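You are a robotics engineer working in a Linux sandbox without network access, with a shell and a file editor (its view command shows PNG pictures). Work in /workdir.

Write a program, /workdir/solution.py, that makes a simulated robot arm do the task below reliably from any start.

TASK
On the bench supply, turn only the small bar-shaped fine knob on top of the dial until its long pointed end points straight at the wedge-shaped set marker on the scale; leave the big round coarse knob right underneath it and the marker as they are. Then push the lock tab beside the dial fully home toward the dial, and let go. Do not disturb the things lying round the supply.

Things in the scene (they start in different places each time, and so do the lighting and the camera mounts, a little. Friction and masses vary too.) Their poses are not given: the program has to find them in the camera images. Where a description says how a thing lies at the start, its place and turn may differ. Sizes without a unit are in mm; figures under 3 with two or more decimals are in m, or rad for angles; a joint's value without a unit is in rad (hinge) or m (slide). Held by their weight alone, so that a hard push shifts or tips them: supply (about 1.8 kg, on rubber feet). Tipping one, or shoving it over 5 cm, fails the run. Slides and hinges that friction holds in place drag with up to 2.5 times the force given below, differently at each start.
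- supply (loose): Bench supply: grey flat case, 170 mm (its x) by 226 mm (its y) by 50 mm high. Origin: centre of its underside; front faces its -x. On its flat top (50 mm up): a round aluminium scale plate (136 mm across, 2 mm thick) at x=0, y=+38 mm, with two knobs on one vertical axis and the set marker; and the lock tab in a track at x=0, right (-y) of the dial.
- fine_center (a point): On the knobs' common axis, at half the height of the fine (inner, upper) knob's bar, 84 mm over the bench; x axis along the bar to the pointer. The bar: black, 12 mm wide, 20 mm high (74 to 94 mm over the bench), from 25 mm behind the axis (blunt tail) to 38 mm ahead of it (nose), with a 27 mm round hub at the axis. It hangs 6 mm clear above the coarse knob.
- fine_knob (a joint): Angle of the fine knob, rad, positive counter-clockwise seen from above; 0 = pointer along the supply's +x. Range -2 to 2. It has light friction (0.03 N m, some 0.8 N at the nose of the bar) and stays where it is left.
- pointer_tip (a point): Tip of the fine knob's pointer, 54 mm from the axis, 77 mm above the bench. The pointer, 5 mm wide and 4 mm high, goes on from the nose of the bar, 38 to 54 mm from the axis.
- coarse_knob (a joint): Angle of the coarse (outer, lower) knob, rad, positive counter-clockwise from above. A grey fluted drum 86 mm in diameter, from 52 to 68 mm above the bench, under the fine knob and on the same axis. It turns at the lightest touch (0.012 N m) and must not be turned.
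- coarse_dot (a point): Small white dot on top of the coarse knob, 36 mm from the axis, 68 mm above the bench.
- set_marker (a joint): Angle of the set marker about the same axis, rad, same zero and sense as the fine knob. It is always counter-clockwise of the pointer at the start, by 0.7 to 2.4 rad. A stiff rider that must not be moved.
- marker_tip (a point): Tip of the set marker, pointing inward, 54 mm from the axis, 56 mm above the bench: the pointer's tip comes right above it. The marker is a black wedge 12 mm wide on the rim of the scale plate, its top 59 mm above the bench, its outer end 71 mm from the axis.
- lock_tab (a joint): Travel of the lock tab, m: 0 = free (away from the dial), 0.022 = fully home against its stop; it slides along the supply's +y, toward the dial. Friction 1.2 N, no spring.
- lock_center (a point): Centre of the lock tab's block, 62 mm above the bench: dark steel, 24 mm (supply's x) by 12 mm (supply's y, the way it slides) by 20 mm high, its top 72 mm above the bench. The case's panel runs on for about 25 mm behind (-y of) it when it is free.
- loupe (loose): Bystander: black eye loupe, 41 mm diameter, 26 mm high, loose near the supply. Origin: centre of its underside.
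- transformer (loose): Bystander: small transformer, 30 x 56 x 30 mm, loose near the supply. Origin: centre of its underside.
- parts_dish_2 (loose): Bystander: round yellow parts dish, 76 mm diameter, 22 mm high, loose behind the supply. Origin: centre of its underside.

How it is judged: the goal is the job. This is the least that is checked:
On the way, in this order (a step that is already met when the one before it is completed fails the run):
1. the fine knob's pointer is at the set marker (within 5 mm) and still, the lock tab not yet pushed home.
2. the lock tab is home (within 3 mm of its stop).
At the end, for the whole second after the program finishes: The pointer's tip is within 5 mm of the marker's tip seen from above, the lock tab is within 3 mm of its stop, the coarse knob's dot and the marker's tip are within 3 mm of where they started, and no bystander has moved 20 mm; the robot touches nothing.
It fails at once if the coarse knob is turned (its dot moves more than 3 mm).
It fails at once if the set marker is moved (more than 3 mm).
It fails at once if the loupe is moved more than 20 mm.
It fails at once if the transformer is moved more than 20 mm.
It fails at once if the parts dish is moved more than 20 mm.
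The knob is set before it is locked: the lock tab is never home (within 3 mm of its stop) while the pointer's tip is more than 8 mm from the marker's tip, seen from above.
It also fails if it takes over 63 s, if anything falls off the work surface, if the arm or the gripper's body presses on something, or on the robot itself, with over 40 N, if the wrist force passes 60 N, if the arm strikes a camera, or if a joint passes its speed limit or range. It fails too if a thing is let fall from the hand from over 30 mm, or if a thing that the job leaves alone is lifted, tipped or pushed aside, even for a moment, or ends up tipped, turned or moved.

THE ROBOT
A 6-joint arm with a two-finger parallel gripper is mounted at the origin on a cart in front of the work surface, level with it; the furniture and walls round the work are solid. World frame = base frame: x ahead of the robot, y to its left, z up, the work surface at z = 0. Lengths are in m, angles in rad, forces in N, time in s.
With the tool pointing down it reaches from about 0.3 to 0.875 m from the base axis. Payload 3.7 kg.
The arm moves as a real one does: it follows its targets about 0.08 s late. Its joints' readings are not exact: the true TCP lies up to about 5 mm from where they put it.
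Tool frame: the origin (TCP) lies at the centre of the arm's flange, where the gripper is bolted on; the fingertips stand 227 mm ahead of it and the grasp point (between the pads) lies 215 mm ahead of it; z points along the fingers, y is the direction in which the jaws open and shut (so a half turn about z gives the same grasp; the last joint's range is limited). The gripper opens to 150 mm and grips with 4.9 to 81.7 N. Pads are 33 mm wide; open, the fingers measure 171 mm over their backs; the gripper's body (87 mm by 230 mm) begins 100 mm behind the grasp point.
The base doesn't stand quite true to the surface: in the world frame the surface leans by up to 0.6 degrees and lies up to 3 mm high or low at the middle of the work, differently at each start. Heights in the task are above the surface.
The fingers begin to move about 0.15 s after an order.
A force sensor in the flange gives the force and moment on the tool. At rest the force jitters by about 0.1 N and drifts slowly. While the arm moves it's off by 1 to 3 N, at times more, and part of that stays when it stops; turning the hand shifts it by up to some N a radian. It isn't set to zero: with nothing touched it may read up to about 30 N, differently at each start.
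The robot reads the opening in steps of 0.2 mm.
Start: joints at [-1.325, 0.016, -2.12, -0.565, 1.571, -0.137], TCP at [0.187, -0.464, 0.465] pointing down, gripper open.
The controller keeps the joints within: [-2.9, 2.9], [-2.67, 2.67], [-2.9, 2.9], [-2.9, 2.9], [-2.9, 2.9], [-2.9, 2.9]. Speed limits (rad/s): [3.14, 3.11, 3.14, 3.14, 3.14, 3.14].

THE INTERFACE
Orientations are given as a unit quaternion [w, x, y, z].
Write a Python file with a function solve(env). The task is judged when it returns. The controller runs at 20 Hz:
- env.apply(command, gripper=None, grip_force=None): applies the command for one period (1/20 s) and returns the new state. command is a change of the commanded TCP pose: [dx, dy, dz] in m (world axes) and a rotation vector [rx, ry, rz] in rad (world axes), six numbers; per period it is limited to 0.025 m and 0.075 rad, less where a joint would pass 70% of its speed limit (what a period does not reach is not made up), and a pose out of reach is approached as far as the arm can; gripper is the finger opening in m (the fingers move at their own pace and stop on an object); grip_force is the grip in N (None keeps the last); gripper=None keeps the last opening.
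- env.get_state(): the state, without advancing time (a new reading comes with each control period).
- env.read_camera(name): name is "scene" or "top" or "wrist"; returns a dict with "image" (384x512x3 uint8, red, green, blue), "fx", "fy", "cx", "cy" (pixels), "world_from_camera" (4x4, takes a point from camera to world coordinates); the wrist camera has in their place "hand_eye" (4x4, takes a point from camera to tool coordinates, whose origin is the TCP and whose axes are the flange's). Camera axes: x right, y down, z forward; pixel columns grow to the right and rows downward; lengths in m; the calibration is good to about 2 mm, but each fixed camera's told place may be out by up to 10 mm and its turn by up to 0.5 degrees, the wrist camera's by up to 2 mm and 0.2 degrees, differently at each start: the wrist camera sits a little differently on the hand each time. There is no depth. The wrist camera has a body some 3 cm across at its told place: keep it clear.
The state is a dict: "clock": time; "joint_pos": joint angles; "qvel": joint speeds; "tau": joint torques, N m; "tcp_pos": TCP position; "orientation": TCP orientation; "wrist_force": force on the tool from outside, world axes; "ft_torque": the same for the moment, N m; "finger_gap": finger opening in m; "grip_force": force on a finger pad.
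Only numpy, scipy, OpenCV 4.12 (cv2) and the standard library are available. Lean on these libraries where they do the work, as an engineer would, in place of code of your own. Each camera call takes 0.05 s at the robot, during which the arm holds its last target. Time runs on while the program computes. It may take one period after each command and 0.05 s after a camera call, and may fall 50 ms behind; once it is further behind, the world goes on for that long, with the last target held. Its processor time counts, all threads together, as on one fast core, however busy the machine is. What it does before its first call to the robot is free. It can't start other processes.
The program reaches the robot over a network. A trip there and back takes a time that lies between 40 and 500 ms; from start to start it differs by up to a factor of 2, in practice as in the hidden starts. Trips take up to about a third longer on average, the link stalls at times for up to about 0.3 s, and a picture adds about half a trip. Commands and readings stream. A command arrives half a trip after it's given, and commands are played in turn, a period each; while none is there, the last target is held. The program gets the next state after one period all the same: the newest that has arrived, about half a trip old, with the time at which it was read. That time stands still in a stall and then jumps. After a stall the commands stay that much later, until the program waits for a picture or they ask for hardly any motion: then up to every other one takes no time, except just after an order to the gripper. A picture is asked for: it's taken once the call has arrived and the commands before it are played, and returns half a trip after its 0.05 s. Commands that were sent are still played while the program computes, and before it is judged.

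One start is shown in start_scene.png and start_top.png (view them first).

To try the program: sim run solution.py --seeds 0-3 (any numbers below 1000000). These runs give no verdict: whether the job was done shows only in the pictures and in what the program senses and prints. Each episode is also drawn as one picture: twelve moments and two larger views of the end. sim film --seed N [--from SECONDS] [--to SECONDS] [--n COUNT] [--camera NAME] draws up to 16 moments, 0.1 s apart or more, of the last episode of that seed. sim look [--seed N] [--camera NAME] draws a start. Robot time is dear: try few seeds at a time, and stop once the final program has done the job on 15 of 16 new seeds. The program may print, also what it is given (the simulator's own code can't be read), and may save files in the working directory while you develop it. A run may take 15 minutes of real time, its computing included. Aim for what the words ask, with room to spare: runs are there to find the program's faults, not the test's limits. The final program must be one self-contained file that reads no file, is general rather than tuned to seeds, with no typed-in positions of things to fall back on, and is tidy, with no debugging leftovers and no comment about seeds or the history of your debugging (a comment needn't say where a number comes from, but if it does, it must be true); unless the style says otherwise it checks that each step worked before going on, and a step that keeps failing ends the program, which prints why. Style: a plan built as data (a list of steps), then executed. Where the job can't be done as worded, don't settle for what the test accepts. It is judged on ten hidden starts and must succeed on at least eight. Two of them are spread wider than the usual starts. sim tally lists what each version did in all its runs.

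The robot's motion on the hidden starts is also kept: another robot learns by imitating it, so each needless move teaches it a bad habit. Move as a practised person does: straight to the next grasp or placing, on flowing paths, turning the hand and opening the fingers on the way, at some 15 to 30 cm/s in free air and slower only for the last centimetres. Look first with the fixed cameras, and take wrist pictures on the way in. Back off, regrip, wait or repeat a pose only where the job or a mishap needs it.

View /workdir/start_scene.png

View /workdir/start_top.png

```bash
cd /workdir; ls -la; sim --help; sim run --help; sim look --help; sim film --help; nproc; python3 -c "import cv2,scipy,numpy;print(cv2.__version__,scipy.__version__,numpy.__version__)"
```

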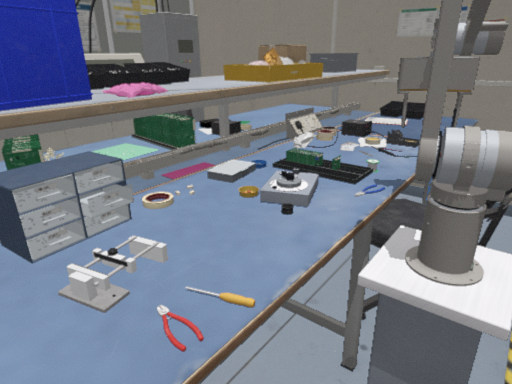

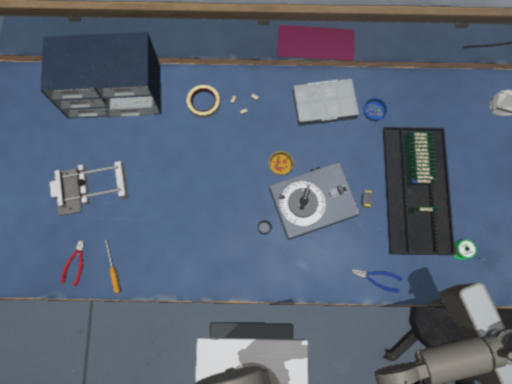

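```text
total 516
drwxr-xr-x  3 agent agent   4096 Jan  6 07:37 .
drwxr-xr-x 23 root  root    4096 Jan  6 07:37 ..
drwxr-xr-x  2 agent agent   4096 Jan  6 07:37 pics
-rw-r--r--  1 agent agent 303971 Jan  1  1970 start_scene.png
-rw-r--r--  1 agent agent 207338 Jan  1  1970 start_top.png
usage: sim [-h] {run,look,film,tally} ...

positional arguments:
  {run,look,film,tally}

options:
  -h, --help            show this help message and exit
usage: sim run [-h] [--seeds SEEDS] [--film] program

positional arguments:
  program

options:
  -h, --help     show this help message and exit
  --seeds SEEDS
  --film
usage: sim look [-h] [--seed SEED] [--camera CAMERA]

options:
  -h, --help       show this help message and exit
  --seed SEED
  --camera CAMERA
usage: sim film [-h] [--seed SEED] [--from START] [--to STOP] [--n N]
                [--camera CAMERA]

options:
  -h, --help       show this help message and exit
  --seed SEED
  --from START
  --to STOP
  --n N
  --camera CAMERA
4
4.12.0 1.16.1 2.3.5
```

```bash
cd /workdir; for s in 0 1 2 3 4 5; do sim look --seed $s --camera top; done; sim look --seed 0 --camera wrist; sim look --seed 0; ls pics; sim tally
```

```text
picture: /workdir/pics/look_1.png
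picture: /workdir/pics/look_2.png
picture: /workdir/pics/look_3.png
picture: /workdir/pics/look_4.png
picture: /workdir/pics/look_5.png
picture: /workdir/pics/look_6.png
picture: /workdir/pics/look_7.png
picture: /workdir/pics/look_8.png
look_1.png
look_2.png
look_3.png
look_4.png
look_5.png
look_6.png
look_7.png
look_8.png
no runs yet
```

```bash
cd /workdir; python3 -c "
import cv2,numpy as np
ims=[cv2.imread(f'pics/look_{i}.png') for i in range(1,9)]
print([i.shape for i in ims])
ims=[cv2.resize(i,(512,384)) for i in ims]
cv2.imwrite('m.png',np.vstack([np.hstack(ims[0:3]),np.hstack(ims[3:6]),np.hstack(ims[6:8]+[ims[0]*0])]))"
```

View /workdir/m.png

```text
[(384, 512, 3), (384, 512, 3), (384, 512, 3), (384, 512, 3), (384, 512, 3), (384, 512, 3), (384, 512, 3), (384, 512, 3)]
```

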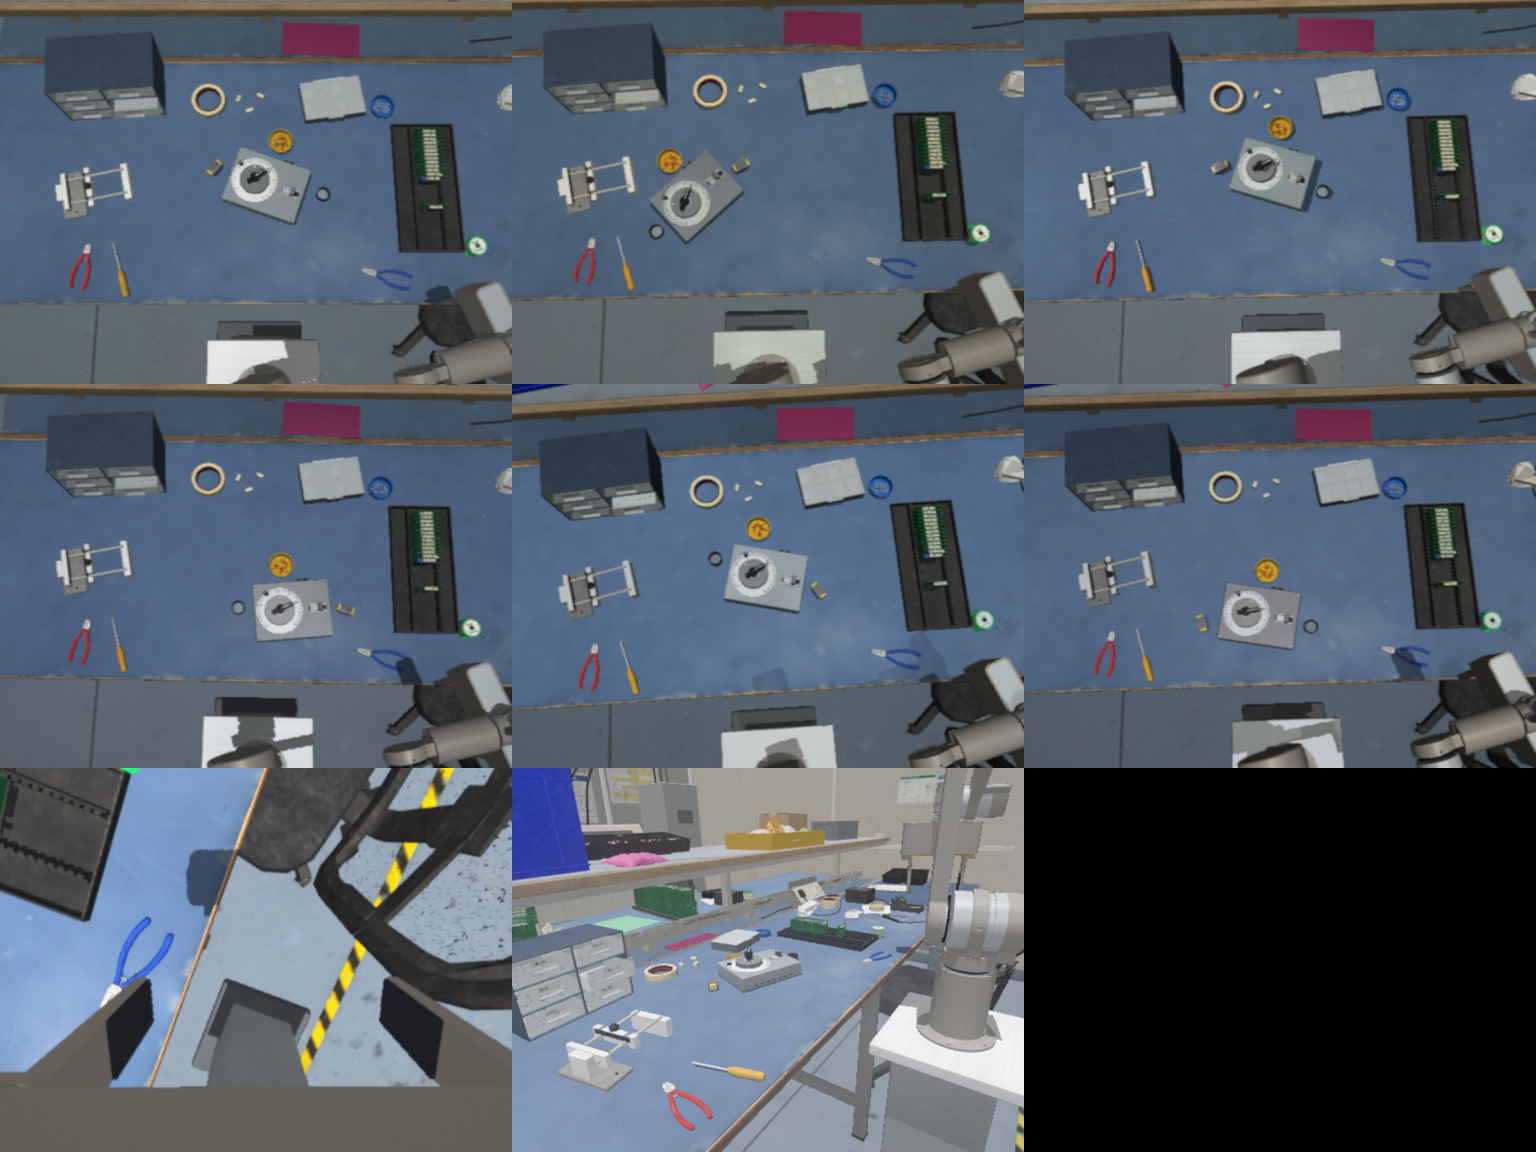

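```bash
cd /workdir; mkdir -p data; cat > probe0.py <<'E'
import numpy as np, pickle, time
def solve(env):
    np.set_printoptions(precision=4,suppress=True)
    s=env.get_state(); print(s)
    d={n:env.read_camera(n) for n in ('top','scene','wrist')}
    for n,c in d.items(): print(n,{k:v for k,v in c.items() if k!='image'})
    d['s']=s
    for i in range(4): print(env.apply(np.zeros(6))['clock'])
    pickle.dump(d,open('/workdir/data/p0_%d.pkl'%(time.time()*1000),'wb'))
E
sim run probe0.py --seeds 0-1; ls data pics
```

```text
seed 0: ran (2.23 s)
  peaks (forces smoothed over 0.04 s; joint_speed as a share of its limit): {'wrist_N': 0.04, 'joint_speed': 0.0}
  printed:
    {'clock': 0.0, 'joint_pos': array([-1.3248,  0.0162, -2.1205, -0.5643,  1.5708, -0.1368]), 'qvel': array([ 0.0011, -0.0029, -0.0034, -0.0022, -0.0019, -0.    ]), 'tau': array([ -0.0218, -20.8668,  16.8492,  -4.8054,  -0.0145,   0.0109]), 'tcp_pos': array([ 0.1867, -0.4636,  0.4648]), 'orientation': array([-0.0005,  0.8287, -0.5597, -0.0006]), 'wrist_force': array([ 2.5016,  4.1634, -6.9325]), 'ft_torque': array([ 0.137 , -0.0206,  0.0385]), 'grip_force': 0.0, 'finger_gap': 0.149919}
    top {'fx': 455.43829444444776, 'fy': 455.43829444444776, 'cx': 251.16635111732663, 'cy': 195.46939829012456, 'world_from_camera': array([[-0.007 , -0.9765,  0.2154,  0.2776],
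           [-1.    ,  0.0078,  0.0031,  0.0283],
           [-0.0048, -0.2154, -0.9765,  1.3666],
           [ 0.    ,  0.    ,  0.    ,  1.    ]])}
    scene {'fx': 351.7307817469131, 'fy': 351.7307817469131, 'cx': 259.7743660659563, 'cy': 191.31543756849962, 'world_from_camera': array([[-0.816 , -0.1936,  0.5447, -0.0781],
           [-0.5774,  0.3177, -0.7521,  0.8295],
           [-0.0275, -0.9282, -0.371 ,  0.4851],
           [ 0.    ,  0.    ,  0.    ,  1.    ]])}
    wrist {'fx': 331.23228435984544, 'fy': 331.23228435984544, 'cx': 248.37527724914233, 'cy': 189.879527396371, 'hand_eye': array([[ 0.0005, -0.9696, -0.2447,  0.0781],
           [ 1.    ,  0.0004,  0.0006, -0.0104],
           [-0.0005, -0.2447,  0.9696,  0.0192],
           [ 0.    ,  0.    ,  0.    ,  1.    ]])}
    0.65
    0.6917
    0.7167
    0.7833
seed 1: ran (2.11 s)
  peaks (forces smoothed over 0.04 s; joint_speed as a share of its limit): {'wrist_N': 0.03, 'joint_speed': 0.0}
  printed:
    {'clock': 0.0, 'joint_pos': array([-1.3248,  0.0162, -2.1196, -0.5643,  1.5708, -0.1368]), 'qvel': array([-0.0003, -0.0019, -0.0014, -0.0006,  0.0022,  0.0016]), 'tau': array([  0.1663, -20.9878,  18.3234,  -4.7997,   0.0293,   0.0258]), 'tcp_pos': array([ 0.1868, -0.4638,  0.4652]), 'orientation': array([-0.0003,  0.8287, -0.5597, -0.0003]), 'wrist_force': array([ 0.4419, -4.4288, -1.8   ]), 'ft_torque': array([0.0214, 0.0094, 0.0063]), 'grip_force': 0.0, 'finger_gap': 0.149919}
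    top {'fx': 455.43829444444776, 'fy': 455.43829444444776, 'cx': 251.16635111732663, 'cy': 195.46939829012456, 'world_from_camera': array([[-0.0188, -0.9828,  0.1839,  0.2834],
           [-0.9998,  0.0183, -0.0046,  0.0274],
           [ 0.0012, -0.1839, -0.9829,  1.3583],
           [ 0.    ,  0.    ,  0.    ,  1.    ]])}
    scene {'fx': 351.7307817469131, 'fy': 351.7307817469131, 'cx': 259.7743660659563, 'cy': 191.31543756849962, 'world_from_camera': array([[-0.7928, -0.2283,  0.5651, -0.0563],
           [-0.6095,  0.2958, -0.7356,  0.852 ],
           [ 0.0008, -0.9276, -0.3736,  0.481 ],
           [ 0.    ,  0.    ,  0.    ,  1.    ]])}
    wrist {'fx': 331.23228435984544, 'fy': 331.23228435984544, 'cx': 248.37527724914233, 'cy': 189.879527396371, 'hand_eye': array([[ 0.0005, -0.9696, -0.2447,  0.0781],
           [ 1.    ,  0.0004,  0.0006, -0.0104],
           [-0.0005, -0.2447,  0.9696,  0.0192],
           [ 0.    ,  0.    ,  0.    ,  1.    ]])}
    0.5417
    0.6083
    0.65
    0.7083
seed 0 drawn, picture: /workdir/pics/film_2_0.png
seed 1 drawn, picture: /workdir/pics/film_2_1.png
2 run
data:
p0_1799221112179.pkl
p0_1799221112226.pkl

pics:
film_2_0.png
film_2_1.png
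look_1.png
look_2.png
look_3.png
look_4.png
look_5.png
look_6.png
look_7.png
look_8.png
```

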